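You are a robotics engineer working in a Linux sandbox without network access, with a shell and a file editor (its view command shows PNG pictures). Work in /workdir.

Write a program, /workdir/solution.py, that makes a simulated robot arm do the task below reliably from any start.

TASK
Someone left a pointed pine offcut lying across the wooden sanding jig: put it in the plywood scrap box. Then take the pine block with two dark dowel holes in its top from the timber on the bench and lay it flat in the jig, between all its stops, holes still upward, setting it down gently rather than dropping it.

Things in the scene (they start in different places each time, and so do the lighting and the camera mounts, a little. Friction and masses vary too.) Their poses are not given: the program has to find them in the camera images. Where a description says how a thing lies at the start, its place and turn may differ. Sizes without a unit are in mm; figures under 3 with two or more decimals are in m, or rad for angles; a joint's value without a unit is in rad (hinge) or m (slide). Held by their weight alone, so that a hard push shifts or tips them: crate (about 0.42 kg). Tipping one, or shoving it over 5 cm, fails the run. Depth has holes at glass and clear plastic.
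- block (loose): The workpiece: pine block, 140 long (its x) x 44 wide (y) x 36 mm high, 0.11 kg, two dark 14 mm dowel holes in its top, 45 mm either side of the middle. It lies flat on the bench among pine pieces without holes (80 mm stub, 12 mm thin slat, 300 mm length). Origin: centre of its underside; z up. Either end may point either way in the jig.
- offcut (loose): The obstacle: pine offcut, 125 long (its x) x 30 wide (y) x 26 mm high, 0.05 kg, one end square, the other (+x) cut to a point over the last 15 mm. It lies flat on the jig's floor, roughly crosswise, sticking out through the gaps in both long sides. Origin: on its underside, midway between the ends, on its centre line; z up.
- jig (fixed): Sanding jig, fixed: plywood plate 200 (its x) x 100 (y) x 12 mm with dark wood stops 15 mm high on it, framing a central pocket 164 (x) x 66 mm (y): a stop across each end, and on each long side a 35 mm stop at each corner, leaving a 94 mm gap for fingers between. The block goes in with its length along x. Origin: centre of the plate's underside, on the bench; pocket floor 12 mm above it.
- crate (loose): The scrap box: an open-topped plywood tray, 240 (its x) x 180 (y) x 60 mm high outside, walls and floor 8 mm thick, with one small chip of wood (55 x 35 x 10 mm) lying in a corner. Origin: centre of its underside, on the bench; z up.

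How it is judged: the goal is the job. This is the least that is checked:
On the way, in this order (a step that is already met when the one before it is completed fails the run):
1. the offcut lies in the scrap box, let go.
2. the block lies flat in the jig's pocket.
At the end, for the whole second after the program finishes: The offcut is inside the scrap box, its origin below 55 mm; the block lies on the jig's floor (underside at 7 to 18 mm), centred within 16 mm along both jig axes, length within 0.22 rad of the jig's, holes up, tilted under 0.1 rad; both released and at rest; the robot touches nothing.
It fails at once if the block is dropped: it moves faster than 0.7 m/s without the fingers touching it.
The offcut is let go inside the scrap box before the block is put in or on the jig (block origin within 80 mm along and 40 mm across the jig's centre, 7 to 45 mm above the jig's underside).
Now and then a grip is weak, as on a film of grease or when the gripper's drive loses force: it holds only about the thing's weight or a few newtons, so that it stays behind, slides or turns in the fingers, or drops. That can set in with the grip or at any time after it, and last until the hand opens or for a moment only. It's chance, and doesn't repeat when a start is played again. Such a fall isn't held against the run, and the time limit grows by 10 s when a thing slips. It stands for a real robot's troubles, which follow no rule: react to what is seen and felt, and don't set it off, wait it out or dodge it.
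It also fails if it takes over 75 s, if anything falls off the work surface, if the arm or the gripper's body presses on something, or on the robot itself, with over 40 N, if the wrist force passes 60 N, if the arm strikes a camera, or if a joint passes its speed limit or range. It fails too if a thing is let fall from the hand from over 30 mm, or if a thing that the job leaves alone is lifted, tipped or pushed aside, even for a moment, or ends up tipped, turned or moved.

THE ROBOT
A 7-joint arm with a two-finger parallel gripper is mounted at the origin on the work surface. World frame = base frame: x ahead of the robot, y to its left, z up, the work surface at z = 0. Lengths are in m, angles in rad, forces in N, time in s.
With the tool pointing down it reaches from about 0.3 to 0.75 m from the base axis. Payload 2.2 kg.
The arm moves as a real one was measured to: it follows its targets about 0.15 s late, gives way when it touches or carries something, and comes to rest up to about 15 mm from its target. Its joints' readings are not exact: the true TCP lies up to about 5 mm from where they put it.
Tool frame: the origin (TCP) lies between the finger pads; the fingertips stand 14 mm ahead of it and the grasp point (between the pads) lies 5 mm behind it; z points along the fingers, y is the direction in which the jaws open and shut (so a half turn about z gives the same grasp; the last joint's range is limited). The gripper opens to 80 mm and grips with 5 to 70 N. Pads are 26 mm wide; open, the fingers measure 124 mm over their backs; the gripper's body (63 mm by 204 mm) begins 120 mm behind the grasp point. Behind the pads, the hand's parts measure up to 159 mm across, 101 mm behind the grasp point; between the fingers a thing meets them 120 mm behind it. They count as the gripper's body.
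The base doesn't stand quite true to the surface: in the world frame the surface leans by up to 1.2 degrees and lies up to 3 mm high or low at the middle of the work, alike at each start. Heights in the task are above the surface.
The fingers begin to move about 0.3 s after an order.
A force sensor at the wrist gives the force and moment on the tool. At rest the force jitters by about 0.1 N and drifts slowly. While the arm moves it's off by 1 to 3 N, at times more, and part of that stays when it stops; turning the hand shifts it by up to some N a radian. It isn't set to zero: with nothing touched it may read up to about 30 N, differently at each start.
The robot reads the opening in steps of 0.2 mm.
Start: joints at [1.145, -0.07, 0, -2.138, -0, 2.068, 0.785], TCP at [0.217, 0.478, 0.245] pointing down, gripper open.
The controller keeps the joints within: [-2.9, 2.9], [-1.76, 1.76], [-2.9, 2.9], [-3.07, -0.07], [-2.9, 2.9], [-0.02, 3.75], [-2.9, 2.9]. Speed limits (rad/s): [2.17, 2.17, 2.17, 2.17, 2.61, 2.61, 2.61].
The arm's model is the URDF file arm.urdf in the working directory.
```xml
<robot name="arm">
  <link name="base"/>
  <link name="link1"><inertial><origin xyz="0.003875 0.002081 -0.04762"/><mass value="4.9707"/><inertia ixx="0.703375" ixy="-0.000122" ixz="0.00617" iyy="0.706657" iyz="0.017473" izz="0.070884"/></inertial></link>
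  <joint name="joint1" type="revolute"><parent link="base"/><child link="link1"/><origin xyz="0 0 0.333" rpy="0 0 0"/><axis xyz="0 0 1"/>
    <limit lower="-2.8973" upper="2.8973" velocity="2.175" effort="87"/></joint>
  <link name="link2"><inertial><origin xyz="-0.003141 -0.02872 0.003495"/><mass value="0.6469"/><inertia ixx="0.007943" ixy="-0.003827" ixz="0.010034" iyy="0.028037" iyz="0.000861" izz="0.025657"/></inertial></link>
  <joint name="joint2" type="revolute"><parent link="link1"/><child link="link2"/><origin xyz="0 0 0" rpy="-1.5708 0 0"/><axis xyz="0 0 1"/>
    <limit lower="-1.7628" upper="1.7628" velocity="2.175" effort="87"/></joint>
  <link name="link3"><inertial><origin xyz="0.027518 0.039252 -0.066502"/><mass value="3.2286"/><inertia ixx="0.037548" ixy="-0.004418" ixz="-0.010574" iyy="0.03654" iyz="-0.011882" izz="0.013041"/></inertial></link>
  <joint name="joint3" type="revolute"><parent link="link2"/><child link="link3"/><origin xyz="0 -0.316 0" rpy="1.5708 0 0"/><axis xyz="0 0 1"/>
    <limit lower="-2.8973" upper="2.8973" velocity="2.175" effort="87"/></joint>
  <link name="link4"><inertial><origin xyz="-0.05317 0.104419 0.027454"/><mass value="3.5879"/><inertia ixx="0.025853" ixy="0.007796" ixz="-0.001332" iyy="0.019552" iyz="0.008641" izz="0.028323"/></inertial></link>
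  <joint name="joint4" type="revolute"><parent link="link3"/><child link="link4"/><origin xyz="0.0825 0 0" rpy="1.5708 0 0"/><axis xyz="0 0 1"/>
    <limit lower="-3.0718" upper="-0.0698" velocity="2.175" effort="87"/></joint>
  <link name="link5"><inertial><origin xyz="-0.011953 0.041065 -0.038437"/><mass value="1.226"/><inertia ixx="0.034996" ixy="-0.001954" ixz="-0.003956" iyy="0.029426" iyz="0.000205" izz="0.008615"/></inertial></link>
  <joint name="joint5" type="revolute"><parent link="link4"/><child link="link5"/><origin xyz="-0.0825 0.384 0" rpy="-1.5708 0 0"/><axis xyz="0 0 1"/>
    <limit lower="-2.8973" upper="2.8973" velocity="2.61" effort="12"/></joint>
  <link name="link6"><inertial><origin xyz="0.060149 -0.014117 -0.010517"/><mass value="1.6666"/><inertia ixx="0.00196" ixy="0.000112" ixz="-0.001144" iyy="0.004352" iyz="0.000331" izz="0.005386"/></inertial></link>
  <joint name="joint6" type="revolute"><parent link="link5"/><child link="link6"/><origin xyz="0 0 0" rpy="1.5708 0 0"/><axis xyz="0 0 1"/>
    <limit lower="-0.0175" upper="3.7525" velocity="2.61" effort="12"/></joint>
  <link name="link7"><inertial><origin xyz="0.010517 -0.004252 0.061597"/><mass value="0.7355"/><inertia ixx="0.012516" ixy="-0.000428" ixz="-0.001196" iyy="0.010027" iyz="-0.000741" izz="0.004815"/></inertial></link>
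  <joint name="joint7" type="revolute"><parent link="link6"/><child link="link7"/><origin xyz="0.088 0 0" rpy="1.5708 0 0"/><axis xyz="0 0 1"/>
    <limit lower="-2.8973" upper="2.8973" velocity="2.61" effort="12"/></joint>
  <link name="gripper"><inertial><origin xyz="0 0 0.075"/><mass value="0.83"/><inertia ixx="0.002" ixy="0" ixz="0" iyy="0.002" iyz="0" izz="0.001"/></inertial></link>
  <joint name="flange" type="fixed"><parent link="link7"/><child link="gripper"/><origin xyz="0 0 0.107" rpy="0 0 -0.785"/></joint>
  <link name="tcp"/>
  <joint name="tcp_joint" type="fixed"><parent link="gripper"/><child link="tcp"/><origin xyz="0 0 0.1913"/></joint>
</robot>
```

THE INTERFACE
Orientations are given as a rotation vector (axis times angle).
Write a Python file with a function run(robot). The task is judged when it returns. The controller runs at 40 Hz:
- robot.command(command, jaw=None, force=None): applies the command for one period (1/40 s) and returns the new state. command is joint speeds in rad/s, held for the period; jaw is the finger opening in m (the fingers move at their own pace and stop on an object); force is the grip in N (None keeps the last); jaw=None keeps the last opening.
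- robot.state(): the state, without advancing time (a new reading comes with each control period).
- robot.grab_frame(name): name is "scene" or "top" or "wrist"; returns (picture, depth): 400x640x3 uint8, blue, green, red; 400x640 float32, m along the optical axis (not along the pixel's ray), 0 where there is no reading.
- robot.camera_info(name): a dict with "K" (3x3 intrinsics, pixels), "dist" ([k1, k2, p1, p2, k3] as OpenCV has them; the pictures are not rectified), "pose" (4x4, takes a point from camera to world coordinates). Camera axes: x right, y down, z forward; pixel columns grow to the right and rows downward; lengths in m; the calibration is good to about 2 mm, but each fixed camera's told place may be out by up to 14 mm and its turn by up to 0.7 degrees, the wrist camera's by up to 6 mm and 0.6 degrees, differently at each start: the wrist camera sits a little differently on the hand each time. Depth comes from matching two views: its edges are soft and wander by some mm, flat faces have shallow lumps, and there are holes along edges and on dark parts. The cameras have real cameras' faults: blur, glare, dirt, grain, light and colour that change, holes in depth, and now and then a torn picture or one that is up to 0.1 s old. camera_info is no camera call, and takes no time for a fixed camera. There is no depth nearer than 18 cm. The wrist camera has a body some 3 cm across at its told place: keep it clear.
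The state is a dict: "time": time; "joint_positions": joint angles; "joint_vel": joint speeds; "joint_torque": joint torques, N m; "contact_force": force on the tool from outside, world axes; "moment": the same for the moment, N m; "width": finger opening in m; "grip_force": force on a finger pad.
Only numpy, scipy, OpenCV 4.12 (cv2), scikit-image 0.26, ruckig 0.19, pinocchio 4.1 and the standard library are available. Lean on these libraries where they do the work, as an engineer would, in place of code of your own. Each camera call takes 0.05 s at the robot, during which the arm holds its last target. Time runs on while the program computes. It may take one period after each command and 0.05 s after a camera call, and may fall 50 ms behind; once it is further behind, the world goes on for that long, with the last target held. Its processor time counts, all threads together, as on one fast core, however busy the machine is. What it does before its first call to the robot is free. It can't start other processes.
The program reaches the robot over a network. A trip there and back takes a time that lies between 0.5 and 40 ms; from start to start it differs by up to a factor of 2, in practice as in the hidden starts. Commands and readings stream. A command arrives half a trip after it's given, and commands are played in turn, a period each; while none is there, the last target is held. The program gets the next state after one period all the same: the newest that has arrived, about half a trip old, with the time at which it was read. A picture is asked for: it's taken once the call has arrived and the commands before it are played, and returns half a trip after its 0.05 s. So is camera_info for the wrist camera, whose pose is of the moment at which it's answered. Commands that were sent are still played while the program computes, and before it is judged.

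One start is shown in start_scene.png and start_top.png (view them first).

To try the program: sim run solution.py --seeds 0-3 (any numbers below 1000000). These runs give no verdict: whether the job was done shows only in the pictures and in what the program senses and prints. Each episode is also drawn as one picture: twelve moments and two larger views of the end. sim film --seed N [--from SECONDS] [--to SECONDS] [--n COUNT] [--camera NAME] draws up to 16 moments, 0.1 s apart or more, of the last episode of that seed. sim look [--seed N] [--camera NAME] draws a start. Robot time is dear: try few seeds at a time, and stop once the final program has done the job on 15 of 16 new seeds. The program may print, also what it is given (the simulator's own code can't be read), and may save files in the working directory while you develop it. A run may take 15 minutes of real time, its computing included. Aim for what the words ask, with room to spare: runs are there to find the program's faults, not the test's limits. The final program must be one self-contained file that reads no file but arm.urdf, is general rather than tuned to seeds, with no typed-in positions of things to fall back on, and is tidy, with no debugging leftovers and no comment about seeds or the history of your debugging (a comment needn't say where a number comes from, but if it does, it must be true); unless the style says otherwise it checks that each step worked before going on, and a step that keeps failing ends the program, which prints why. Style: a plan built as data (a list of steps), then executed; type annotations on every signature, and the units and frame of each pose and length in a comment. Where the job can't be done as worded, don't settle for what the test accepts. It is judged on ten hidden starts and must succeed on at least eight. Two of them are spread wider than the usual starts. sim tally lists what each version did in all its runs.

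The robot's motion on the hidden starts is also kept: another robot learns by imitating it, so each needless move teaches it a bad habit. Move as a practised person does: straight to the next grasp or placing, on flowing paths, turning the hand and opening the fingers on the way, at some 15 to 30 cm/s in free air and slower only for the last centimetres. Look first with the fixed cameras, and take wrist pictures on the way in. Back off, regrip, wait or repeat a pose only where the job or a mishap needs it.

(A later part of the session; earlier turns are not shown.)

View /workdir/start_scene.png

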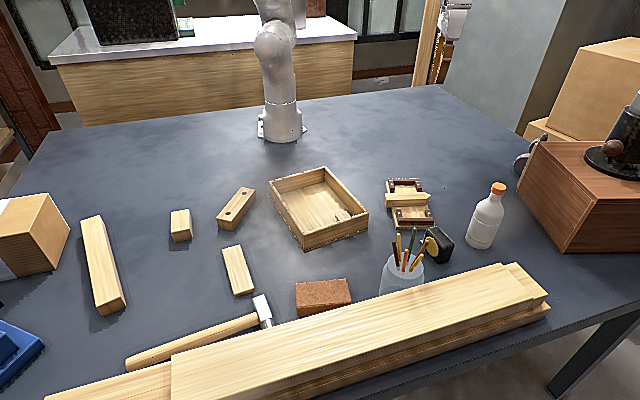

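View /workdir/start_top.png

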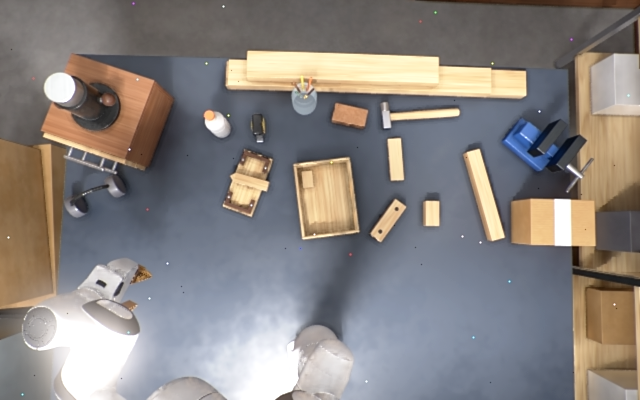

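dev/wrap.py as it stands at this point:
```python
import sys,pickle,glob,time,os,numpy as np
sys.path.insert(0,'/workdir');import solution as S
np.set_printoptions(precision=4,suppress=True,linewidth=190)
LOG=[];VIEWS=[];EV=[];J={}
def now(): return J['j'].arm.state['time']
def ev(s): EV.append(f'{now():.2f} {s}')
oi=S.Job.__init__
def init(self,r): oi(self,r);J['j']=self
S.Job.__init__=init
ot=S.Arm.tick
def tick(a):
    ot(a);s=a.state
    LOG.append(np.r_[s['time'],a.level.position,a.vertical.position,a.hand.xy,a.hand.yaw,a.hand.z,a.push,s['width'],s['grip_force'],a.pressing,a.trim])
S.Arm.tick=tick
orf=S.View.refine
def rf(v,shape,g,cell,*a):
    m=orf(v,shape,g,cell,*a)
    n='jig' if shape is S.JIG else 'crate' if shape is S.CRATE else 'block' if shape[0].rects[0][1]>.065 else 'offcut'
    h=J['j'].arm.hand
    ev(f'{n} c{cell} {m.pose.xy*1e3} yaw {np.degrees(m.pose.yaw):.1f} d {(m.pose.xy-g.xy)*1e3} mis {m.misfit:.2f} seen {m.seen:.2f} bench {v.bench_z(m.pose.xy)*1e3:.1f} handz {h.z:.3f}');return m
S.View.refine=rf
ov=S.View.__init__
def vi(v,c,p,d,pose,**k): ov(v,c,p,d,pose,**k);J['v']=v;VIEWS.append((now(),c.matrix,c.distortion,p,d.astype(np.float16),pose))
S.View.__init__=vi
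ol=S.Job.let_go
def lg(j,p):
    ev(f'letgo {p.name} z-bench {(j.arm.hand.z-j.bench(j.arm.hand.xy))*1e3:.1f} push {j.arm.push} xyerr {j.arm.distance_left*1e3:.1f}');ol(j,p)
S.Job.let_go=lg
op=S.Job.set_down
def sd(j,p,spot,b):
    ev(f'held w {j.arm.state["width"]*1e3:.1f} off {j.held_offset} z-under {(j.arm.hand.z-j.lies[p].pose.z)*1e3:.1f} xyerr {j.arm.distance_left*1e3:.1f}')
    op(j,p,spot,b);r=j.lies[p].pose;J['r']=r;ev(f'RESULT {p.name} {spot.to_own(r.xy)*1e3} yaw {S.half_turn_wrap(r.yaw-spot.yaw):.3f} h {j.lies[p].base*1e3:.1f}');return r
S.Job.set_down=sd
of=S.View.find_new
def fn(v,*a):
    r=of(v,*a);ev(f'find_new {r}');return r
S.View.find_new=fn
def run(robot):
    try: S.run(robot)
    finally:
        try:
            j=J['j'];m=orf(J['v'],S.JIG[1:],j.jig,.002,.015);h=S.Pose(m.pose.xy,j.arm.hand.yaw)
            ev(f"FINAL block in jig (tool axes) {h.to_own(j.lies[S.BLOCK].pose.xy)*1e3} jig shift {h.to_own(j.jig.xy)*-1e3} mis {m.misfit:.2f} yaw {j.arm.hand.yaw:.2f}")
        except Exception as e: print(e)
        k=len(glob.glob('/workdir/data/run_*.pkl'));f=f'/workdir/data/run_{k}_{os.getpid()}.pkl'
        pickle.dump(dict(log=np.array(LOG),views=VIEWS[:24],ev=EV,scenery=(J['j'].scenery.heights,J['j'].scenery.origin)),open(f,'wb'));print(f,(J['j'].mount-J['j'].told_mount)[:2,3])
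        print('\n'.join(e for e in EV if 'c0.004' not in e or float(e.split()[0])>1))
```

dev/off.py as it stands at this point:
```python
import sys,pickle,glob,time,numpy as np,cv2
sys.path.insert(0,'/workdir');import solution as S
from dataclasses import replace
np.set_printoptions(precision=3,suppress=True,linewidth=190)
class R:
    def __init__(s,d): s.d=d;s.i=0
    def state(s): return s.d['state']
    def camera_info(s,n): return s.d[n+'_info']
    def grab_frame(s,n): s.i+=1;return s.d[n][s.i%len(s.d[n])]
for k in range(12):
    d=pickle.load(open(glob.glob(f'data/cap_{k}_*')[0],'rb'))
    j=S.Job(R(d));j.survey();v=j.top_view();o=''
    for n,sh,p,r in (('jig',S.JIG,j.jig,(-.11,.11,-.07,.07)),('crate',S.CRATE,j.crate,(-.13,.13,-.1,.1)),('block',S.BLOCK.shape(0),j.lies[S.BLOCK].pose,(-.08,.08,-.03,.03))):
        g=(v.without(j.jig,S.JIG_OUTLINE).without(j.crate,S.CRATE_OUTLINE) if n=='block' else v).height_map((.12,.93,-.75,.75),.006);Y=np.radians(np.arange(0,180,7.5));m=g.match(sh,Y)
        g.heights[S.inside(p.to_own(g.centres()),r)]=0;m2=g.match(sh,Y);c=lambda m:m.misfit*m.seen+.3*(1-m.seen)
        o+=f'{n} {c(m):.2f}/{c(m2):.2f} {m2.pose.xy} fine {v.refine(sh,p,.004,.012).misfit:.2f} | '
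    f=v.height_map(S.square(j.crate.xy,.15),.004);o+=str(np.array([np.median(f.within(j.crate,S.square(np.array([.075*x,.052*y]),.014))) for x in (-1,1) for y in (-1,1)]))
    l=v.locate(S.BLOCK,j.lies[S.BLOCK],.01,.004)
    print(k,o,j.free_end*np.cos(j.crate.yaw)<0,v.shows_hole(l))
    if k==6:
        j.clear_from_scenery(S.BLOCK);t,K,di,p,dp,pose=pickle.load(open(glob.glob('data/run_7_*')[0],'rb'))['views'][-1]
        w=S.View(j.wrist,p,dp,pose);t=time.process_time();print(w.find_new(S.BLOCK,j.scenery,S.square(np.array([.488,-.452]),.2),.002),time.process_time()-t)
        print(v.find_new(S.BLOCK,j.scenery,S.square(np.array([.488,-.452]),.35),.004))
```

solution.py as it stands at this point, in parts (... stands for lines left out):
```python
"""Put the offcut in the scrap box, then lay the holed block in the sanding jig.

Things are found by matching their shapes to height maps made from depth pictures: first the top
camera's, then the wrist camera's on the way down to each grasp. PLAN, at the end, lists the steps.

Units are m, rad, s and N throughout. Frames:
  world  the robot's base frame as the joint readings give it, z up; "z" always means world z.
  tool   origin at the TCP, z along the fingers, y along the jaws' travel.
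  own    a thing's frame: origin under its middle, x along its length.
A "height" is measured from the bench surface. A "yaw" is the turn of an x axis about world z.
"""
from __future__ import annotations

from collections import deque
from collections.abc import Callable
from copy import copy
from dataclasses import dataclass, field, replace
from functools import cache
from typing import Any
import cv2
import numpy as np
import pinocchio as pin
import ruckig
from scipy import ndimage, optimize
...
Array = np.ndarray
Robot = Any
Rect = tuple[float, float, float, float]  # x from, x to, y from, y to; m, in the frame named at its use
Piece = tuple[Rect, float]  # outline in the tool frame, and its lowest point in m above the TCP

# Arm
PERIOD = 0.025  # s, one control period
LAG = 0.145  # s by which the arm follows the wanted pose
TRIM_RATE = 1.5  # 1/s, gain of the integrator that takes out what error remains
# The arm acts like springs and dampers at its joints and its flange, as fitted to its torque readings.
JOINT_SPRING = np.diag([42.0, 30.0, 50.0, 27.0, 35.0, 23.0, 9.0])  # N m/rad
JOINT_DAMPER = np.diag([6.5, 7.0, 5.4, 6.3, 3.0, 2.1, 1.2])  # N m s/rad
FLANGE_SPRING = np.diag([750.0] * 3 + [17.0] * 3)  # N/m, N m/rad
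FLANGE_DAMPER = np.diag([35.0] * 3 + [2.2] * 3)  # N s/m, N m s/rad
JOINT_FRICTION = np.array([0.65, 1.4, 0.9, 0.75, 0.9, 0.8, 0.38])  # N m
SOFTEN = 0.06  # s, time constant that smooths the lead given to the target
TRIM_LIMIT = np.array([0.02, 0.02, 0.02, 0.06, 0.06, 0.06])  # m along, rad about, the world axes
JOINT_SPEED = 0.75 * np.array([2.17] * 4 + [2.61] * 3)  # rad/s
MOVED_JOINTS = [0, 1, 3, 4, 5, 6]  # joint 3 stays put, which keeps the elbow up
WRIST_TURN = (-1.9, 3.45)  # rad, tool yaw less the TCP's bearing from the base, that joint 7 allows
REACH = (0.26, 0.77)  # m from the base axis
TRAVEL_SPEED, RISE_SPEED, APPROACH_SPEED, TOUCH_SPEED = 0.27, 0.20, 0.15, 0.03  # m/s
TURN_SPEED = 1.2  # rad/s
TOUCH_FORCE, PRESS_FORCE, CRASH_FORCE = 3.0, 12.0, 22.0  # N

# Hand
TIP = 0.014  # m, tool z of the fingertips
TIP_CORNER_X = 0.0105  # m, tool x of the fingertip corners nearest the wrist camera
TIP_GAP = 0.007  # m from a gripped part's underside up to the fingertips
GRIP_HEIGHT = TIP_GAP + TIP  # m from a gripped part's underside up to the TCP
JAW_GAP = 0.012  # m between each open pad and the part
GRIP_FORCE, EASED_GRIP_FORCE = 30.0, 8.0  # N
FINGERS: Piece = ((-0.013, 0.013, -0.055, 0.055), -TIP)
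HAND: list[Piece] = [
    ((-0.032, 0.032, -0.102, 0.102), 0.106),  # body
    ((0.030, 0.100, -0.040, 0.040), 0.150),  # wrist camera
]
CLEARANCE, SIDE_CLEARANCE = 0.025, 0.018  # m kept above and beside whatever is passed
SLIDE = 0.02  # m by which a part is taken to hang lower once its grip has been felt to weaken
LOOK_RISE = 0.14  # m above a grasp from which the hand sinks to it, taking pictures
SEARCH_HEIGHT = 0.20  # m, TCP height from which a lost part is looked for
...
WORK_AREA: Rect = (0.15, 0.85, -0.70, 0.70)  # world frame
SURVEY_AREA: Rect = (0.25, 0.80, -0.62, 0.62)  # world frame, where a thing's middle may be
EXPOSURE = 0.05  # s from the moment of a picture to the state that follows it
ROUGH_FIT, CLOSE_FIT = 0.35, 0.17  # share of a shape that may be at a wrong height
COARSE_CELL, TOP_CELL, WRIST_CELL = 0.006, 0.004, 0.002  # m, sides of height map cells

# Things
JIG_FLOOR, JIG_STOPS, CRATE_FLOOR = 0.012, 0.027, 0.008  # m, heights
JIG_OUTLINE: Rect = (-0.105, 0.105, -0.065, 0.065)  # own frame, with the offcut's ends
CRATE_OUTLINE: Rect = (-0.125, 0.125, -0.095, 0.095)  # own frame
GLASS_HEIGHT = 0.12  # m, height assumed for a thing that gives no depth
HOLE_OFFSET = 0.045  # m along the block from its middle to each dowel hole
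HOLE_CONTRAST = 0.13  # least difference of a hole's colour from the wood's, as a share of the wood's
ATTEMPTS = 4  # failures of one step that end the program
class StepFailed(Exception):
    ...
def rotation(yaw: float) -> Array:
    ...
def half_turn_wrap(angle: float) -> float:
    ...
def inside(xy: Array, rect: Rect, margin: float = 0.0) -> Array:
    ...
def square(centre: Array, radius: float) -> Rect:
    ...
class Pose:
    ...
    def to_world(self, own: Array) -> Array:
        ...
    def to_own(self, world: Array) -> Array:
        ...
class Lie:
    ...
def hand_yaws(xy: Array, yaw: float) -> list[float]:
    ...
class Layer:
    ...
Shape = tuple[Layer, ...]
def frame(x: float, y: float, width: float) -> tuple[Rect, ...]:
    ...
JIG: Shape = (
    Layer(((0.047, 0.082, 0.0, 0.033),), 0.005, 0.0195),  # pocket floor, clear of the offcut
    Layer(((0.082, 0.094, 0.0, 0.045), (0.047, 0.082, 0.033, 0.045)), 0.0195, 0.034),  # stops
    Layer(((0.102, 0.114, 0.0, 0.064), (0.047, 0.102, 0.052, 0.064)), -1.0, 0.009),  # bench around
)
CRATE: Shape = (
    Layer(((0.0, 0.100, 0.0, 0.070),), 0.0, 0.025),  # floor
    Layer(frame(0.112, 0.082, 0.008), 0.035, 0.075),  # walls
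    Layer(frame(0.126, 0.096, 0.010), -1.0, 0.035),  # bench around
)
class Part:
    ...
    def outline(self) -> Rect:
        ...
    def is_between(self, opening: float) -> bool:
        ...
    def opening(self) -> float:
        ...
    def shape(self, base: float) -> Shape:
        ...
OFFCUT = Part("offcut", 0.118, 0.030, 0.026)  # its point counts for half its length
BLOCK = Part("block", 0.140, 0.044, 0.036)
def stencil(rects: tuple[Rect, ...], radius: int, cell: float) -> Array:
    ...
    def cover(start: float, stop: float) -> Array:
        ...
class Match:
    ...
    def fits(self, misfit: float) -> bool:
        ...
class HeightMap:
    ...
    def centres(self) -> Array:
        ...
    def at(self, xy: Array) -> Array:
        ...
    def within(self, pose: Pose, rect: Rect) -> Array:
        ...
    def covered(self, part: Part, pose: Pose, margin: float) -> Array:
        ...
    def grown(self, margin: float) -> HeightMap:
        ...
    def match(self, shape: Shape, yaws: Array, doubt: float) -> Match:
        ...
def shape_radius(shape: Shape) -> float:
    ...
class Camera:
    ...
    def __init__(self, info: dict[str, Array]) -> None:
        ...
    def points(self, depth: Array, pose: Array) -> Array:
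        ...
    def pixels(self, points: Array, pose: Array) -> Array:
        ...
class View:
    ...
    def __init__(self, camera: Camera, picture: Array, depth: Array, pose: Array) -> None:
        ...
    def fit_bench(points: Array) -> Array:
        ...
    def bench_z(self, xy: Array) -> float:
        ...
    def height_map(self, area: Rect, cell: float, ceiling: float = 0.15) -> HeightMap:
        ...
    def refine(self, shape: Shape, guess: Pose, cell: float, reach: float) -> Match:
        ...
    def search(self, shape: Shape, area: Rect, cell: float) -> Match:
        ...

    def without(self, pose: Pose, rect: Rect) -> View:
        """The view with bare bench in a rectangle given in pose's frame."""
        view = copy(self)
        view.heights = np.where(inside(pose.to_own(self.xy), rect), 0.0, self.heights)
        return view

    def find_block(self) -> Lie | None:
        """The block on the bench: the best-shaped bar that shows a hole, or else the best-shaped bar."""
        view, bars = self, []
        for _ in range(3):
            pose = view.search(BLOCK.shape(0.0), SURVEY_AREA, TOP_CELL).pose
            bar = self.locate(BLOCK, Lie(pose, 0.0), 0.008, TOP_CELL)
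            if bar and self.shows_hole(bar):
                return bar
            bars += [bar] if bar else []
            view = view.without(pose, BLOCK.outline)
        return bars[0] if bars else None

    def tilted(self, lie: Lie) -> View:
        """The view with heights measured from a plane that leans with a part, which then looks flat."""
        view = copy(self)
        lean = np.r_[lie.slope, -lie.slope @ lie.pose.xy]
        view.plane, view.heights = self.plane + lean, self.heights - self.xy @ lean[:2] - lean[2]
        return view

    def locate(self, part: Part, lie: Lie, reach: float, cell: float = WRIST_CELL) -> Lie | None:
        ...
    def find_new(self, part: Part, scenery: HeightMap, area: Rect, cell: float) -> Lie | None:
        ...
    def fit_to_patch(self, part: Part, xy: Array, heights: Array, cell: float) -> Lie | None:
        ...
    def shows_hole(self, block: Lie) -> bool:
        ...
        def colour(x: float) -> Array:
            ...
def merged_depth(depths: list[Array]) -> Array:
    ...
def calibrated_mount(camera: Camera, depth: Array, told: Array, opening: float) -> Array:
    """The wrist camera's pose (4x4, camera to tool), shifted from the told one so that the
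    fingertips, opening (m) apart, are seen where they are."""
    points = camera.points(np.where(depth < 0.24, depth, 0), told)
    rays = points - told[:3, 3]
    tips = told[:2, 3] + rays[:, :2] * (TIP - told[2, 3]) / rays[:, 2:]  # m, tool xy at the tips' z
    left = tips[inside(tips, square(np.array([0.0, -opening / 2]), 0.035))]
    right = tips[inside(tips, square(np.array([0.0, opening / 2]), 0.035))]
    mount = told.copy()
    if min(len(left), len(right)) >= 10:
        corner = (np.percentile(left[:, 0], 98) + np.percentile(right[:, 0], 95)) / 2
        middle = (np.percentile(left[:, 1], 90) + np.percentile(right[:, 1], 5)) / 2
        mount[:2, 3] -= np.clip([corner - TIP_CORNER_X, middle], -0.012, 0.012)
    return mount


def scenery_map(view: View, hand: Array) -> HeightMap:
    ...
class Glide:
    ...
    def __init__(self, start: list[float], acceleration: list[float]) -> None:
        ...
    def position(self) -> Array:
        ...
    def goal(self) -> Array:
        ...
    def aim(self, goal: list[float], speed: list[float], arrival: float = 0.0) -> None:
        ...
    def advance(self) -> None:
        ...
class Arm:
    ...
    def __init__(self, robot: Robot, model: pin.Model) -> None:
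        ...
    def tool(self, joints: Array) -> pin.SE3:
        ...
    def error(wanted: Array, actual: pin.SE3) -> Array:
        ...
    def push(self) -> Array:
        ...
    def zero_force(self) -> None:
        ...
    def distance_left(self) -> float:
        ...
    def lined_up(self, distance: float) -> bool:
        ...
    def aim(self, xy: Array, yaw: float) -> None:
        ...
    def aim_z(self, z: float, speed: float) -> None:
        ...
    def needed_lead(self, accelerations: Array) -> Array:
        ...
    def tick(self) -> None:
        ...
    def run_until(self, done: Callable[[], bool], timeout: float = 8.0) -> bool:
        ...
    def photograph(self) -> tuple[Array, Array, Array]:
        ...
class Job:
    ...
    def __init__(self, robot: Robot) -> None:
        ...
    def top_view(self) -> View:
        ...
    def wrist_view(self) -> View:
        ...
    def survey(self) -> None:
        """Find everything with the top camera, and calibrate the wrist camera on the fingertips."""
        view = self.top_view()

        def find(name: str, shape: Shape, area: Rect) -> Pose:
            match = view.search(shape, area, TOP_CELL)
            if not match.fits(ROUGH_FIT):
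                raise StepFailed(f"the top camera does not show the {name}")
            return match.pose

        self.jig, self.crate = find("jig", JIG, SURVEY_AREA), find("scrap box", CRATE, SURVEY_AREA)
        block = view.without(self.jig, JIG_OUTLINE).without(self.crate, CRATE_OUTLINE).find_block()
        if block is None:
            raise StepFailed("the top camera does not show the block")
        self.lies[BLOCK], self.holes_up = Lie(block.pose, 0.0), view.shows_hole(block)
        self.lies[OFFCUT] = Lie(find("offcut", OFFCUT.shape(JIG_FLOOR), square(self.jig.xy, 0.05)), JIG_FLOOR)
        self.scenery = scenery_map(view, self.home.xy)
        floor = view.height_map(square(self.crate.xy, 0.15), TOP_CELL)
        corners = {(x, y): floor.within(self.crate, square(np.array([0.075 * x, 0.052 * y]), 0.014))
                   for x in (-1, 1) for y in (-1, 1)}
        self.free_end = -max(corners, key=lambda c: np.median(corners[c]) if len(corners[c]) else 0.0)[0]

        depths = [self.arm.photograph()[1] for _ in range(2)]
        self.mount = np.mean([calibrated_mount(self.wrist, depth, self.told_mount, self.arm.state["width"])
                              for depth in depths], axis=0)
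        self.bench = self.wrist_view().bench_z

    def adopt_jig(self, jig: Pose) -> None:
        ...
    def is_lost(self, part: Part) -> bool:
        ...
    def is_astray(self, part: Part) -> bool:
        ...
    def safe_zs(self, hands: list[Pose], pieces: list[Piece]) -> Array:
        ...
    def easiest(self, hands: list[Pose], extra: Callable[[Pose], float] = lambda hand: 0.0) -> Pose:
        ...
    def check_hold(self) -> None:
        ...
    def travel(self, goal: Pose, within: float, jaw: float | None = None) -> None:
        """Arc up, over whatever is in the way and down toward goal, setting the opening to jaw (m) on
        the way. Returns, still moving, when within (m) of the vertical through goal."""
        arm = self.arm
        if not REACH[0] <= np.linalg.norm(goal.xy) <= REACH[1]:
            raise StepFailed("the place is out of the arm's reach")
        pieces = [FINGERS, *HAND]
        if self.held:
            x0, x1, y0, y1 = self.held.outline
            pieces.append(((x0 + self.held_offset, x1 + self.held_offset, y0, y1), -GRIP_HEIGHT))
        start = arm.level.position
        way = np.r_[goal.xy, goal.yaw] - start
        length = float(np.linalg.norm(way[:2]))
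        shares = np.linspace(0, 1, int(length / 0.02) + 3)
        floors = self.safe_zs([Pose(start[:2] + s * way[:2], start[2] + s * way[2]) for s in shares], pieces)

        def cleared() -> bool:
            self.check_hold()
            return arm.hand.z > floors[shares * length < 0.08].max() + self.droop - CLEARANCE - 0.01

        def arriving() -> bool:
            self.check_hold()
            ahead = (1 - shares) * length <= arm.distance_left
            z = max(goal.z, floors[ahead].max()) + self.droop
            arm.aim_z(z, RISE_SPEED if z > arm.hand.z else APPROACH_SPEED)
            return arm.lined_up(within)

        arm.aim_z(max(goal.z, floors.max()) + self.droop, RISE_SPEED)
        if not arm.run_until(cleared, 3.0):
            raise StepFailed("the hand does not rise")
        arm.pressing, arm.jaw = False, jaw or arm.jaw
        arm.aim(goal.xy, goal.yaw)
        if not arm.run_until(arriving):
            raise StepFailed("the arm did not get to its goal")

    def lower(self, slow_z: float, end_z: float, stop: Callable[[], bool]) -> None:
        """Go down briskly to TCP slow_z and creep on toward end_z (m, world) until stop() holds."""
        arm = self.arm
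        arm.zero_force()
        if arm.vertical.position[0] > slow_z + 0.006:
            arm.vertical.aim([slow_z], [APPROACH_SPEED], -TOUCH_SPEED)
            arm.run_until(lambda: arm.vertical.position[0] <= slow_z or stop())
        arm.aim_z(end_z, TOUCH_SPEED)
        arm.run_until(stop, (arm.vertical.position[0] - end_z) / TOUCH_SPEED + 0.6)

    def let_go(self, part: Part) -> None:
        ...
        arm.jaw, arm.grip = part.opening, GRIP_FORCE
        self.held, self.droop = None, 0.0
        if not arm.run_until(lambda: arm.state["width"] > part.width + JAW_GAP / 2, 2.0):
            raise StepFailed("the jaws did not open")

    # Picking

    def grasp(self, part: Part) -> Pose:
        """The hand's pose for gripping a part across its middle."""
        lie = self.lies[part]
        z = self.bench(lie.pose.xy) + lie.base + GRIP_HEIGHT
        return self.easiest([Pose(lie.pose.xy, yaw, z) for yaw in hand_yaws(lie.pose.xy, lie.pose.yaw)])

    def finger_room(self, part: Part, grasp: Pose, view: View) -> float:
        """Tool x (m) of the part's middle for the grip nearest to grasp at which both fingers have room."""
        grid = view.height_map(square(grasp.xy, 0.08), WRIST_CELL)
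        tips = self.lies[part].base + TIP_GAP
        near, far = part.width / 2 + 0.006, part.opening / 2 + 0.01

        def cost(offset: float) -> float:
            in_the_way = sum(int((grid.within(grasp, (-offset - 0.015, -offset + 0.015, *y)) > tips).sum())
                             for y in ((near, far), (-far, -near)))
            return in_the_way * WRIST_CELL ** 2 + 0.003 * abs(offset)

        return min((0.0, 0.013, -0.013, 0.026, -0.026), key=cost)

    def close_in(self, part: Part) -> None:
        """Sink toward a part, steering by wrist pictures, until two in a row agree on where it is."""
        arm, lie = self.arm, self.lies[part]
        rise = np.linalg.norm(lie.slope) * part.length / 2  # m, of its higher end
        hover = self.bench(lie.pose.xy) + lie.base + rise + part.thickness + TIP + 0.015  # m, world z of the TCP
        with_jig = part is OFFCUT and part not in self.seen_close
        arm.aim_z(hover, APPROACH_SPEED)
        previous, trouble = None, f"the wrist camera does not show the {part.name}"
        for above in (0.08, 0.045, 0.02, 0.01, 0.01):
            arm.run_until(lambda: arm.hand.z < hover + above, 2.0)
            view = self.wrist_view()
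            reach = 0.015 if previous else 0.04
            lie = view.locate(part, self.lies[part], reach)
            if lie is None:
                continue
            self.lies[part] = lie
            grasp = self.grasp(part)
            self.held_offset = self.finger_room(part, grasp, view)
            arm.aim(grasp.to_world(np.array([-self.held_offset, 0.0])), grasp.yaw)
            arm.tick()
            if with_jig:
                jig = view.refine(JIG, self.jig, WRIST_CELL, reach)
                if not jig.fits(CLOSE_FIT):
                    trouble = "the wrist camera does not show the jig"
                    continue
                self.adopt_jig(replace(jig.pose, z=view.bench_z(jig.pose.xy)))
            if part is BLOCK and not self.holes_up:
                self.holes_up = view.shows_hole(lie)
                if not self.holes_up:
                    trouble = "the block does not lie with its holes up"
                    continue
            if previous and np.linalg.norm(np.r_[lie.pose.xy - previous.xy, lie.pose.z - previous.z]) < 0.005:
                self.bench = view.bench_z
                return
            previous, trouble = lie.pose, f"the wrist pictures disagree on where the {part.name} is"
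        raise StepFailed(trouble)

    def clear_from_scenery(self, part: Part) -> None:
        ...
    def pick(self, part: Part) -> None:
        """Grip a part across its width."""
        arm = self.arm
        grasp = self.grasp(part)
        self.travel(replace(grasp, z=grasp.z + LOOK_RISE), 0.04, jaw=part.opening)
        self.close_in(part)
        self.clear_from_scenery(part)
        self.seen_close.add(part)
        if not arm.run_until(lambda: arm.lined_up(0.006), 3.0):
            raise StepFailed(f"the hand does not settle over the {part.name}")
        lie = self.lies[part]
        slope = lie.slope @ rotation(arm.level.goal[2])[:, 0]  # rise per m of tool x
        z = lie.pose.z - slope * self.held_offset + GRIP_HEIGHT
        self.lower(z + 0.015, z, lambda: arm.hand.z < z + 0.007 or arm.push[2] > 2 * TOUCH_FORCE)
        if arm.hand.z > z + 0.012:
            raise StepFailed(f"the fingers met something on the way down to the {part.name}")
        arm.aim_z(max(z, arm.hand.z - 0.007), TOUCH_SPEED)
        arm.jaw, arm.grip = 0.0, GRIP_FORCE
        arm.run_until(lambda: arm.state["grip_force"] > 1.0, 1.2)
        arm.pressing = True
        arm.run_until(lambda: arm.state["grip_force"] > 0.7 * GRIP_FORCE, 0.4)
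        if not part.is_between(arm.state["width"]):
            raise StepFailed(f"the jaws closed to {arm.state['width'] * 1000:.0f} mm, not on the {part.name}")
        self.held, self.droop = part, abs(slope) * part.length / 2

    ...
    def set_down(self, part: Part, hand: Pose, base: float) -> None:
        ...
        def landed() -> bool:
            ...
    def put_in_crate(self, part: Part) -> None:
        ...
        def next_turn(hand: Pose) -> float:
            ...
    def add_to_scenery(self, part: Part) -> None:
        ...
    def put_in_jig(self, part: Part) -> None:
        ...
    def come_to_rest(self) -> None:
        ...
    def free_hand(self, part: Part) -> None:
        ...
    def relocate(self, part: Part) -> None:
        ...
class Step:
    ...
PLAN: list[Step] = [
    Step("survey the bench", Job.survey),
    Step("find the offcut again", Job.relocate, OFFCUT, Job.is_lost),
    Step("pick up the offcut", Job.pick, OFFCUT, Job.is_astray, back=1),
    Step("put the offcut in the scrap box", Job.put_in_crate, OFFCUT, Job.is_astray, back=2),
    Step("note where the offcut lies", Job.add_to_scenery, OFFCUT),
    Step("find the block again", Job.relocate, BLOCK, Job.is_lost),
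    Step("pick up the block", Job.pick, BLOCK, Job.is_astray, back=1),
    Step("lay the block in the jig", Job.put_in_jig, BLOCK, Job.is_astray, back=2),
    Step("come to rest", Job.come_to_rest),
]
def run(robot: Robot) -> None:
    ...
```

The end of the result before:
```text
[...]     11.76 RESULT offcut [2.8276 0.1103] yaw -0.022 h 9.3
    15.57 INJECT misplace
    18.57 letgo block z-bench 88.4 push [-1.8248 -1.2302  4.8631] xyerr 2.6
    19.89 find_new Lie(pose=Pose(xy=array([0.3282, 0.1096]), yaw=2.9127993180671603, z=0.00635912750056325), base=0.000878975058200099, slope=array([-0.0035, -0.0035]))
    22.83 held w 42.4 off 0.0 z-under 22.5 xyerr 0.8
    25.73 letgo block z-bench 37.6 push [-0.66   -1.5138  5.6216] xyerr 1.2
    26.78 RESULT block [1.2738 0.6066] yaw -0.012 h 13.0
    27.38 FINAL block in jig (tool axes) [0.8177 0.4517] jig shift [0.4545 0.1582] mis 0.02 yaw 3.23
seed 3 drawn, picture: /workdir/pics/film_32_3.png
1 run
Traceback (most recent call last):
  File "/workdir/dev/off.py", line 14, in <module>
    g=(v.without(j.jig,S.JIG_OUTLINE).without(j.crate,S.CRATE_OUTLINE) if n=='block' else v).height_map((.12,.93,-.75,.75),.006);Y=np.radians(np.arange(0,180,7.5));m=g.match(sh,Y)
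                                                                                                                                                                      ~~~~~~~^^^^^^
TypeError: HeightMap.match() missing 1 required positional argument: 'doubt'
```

```bash
cd /workdir; python3 - <<'E'
s=open('solution.py').read()
def rep(a,b):
    global s
    assert s.count(a)==1,a
    s=s.replace(a,b)
rep(", as fitted to its torque readings.",".")
rep('''z up; "z" always means world z.''','''z up; a bare "z" is world z.''')
rep("JIG_FLOOR, JIG_STOPS, CRATE_FLOOR = 0.012, 0.027, 0.008","JIG_FLOOR, CRATE_FLOOR = 0.012, 0.008")
rep("(-1.9, 3.45)","(-1.8, 3.35)")
a=s.index("    def find_block");b=s.index("    def tilted")
s=s[:a]+'''    def find_block(self) -> Lie | None:
        """The block among the timber on the bench, told by its shape and its holes."""
        view, candidates = self, []
        for _ in range(3):
            match = view.search(BLOCK.shape(0.0), SURVEY_AREA, TOP_CELL)
            lie = Lie(replace(match.pose, z=self.bench_z(match.pose.xy)), 0.0)
            if match.fits(ROUGH_FIT):
                candidates.append((match.misfit - 0.05 * self.shows_hole(lie), lie))
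            view = view.without(match.pose, BLOCK.outline)
        return min(candidates, key=lambda candidate: candidate[0])[1] if candidates else None

'''+s[b:]
rep("= Lie(block.pose, 0.0), view.shows_hole(block)","= block, view.shows_hole(block)")
a=s.index("    left = tips[");b=s.index("    return mount")
s=s[:a]+'''    errors = []  # m, tool xy: where each tip's inner corner is seen, less where it is
    for side in (-1, 1):
        tip = tips[inside(tips, square(np.array([0.0, side * opening / 2]), 0.035))]
        if len(tip) >= 10:
            inner_edge = np.percentile(side * tip[:, 1], 8) - 0.002  # depth stops short of an edge
            errors.append([np.percentile(tip[:, 0], 97) - TIP_CORNER_X, side * (inner_edge - opening / 2)])
    mount = told.copy()
    if errors:
        mount[:2, 3] -= np.clip(np.mean(errors, axis=0), -0.012, 0.012)
'''+s[b:]
rep('''            grasp = self.grasp(part)
            self.held_offset''','''            yaw = arm.level.goal[2]
            grasp = Pose(lie.pose.xy, yaw + half_turn_wrap(lie.pose.yaw - yaw))
            self.held_offset''')
a=s.index("    def grasp(self");b=s.index("    def finger_room")
s=s[:a]+s[b:]
rep('''        arm = self.arm
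        grasp = self.grasp(part)
''','''        arm, lie = self.arm, self.lies[part]
        z = self.bench(lie.pose.xy) + lie.base + GRIP_HEIGHT
        grasp = self.easiest([Pose(lie.pose.xy, yaw, z) for yaw in hand_yaws(lie.pose.xy, lie.pose.yaw)])
''')
open('solution.py','w').write(s)
E
cat > dev/off.py <<'E'
import sys,pickle,glob,time,numpy as np,cv2
sys.path.insert(0,'/workdir');import solution as S
np.set_printoptions(precision=4,suppress=True,linewidth=190)
class R:
    def __init__(s,d): s.d=d;s.i=0
    def state(s): return s.d['state']
    def camera_info(s,n): return s.d[n+'_info']
    def grab_frame(s,n): s.i+=1;return s.d[n][s.i%len(s.d[n])]
o=S.View.search
def srch(self,*a):
    m=o(self,*a);print(f'{m.misfit:.2f}',end=' ');return m
S.View.search=srch
for k in range(12):
    j=S.Job(R(pickle.load(open(glob.glob(f'data/cap_{k}_*')[0],'rb'))));j.survey();print(j.lies[S.BLOCK].pose.xy,j.holes_up,(j.mount-j.told_mount)[:2,3])
rng=np.random.default_rng(0);a=j.arm;bad=0
for i in range(6000):
    if rng.random()<.5: a.aim(a.level.goal[:2]+rng.normal(0,10.**rng.uniform(-5,-.7),2),a.level.goal[2]+rng.normal(0,10.**rng.uniform(-5,0)))
    else: a.aim(rng.uniform(-.5,.5,2),rng.uniform(-2,3))
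    a.vertical.aim([rng.uniform(0,.2)],[rng.choice([.03,.15,.2])],rng.choice([0,-.03]))
    try:
        for _ in range(rng.integers(1,90)): a.level.advance();a.vertical.advance()
    except Exception as e: bad+=1;print(str(e)[:100])
print('ruckig errors',bad)
E
OMP_NUM_THREADS=1 python3 dev/off.py
```

```text
0.15 0.07 0.07 0.18 0.19 0.10 [ 0.5223 -0.3445] True [0.0046 0.0041]
0.16 0.06 0.07 0.17 0.21 0.11 [ 0.4534 -0.0766] True [ 0.0062 -0.0016]
0.16 0.12 0.10 0.19 0.17 0.07 [ 0.5161 -0.2432] True [ 0.0028 -0.0001]
0.17 0.07 0.07 0.18 0.21 0.10 [ 0.4417 -0.4155] True [-0.0008 -0.001 ]
0.17 0.10 0.06 0.19 0.21 0.11 [ 0.4582 -0.2759] True [-0.0037 -0.0023]
0.18 0.08 0.06 0.18 0.20 0.14 [ 0.5701 -0.2721] True [ 0.0034 -0.0015]
0.16 0.09 0.09 0.17 0.20 0.10 [ 0.4911 -0.4528] True [0.0023 0.0011]
0.16 0.06 0.07 0.17 0.20 0.10 [ 0.5392 -0.2422] True [0.0036 0.0015]
0.13 0.10 0.07 0.19 0.21 0.12 [ 0.5612 -0.1899] True [ 0.0018 -0.0029]
0.16 0.06 0.08 0.19 0.18 0.11 [ 0.6901 -0.1818] True [0.0042 0.0034]
0.18 0.06 0.08 0.19 0.20 0.11 [ 0.3868 -0.2678] True [ 0.0057 -0.0028]
0.17 0.09 0.08 0.14 0.19 0.12 [ 0.4121 -0.0775] True [0.0011 0.0005]
ruckig errors 0
```

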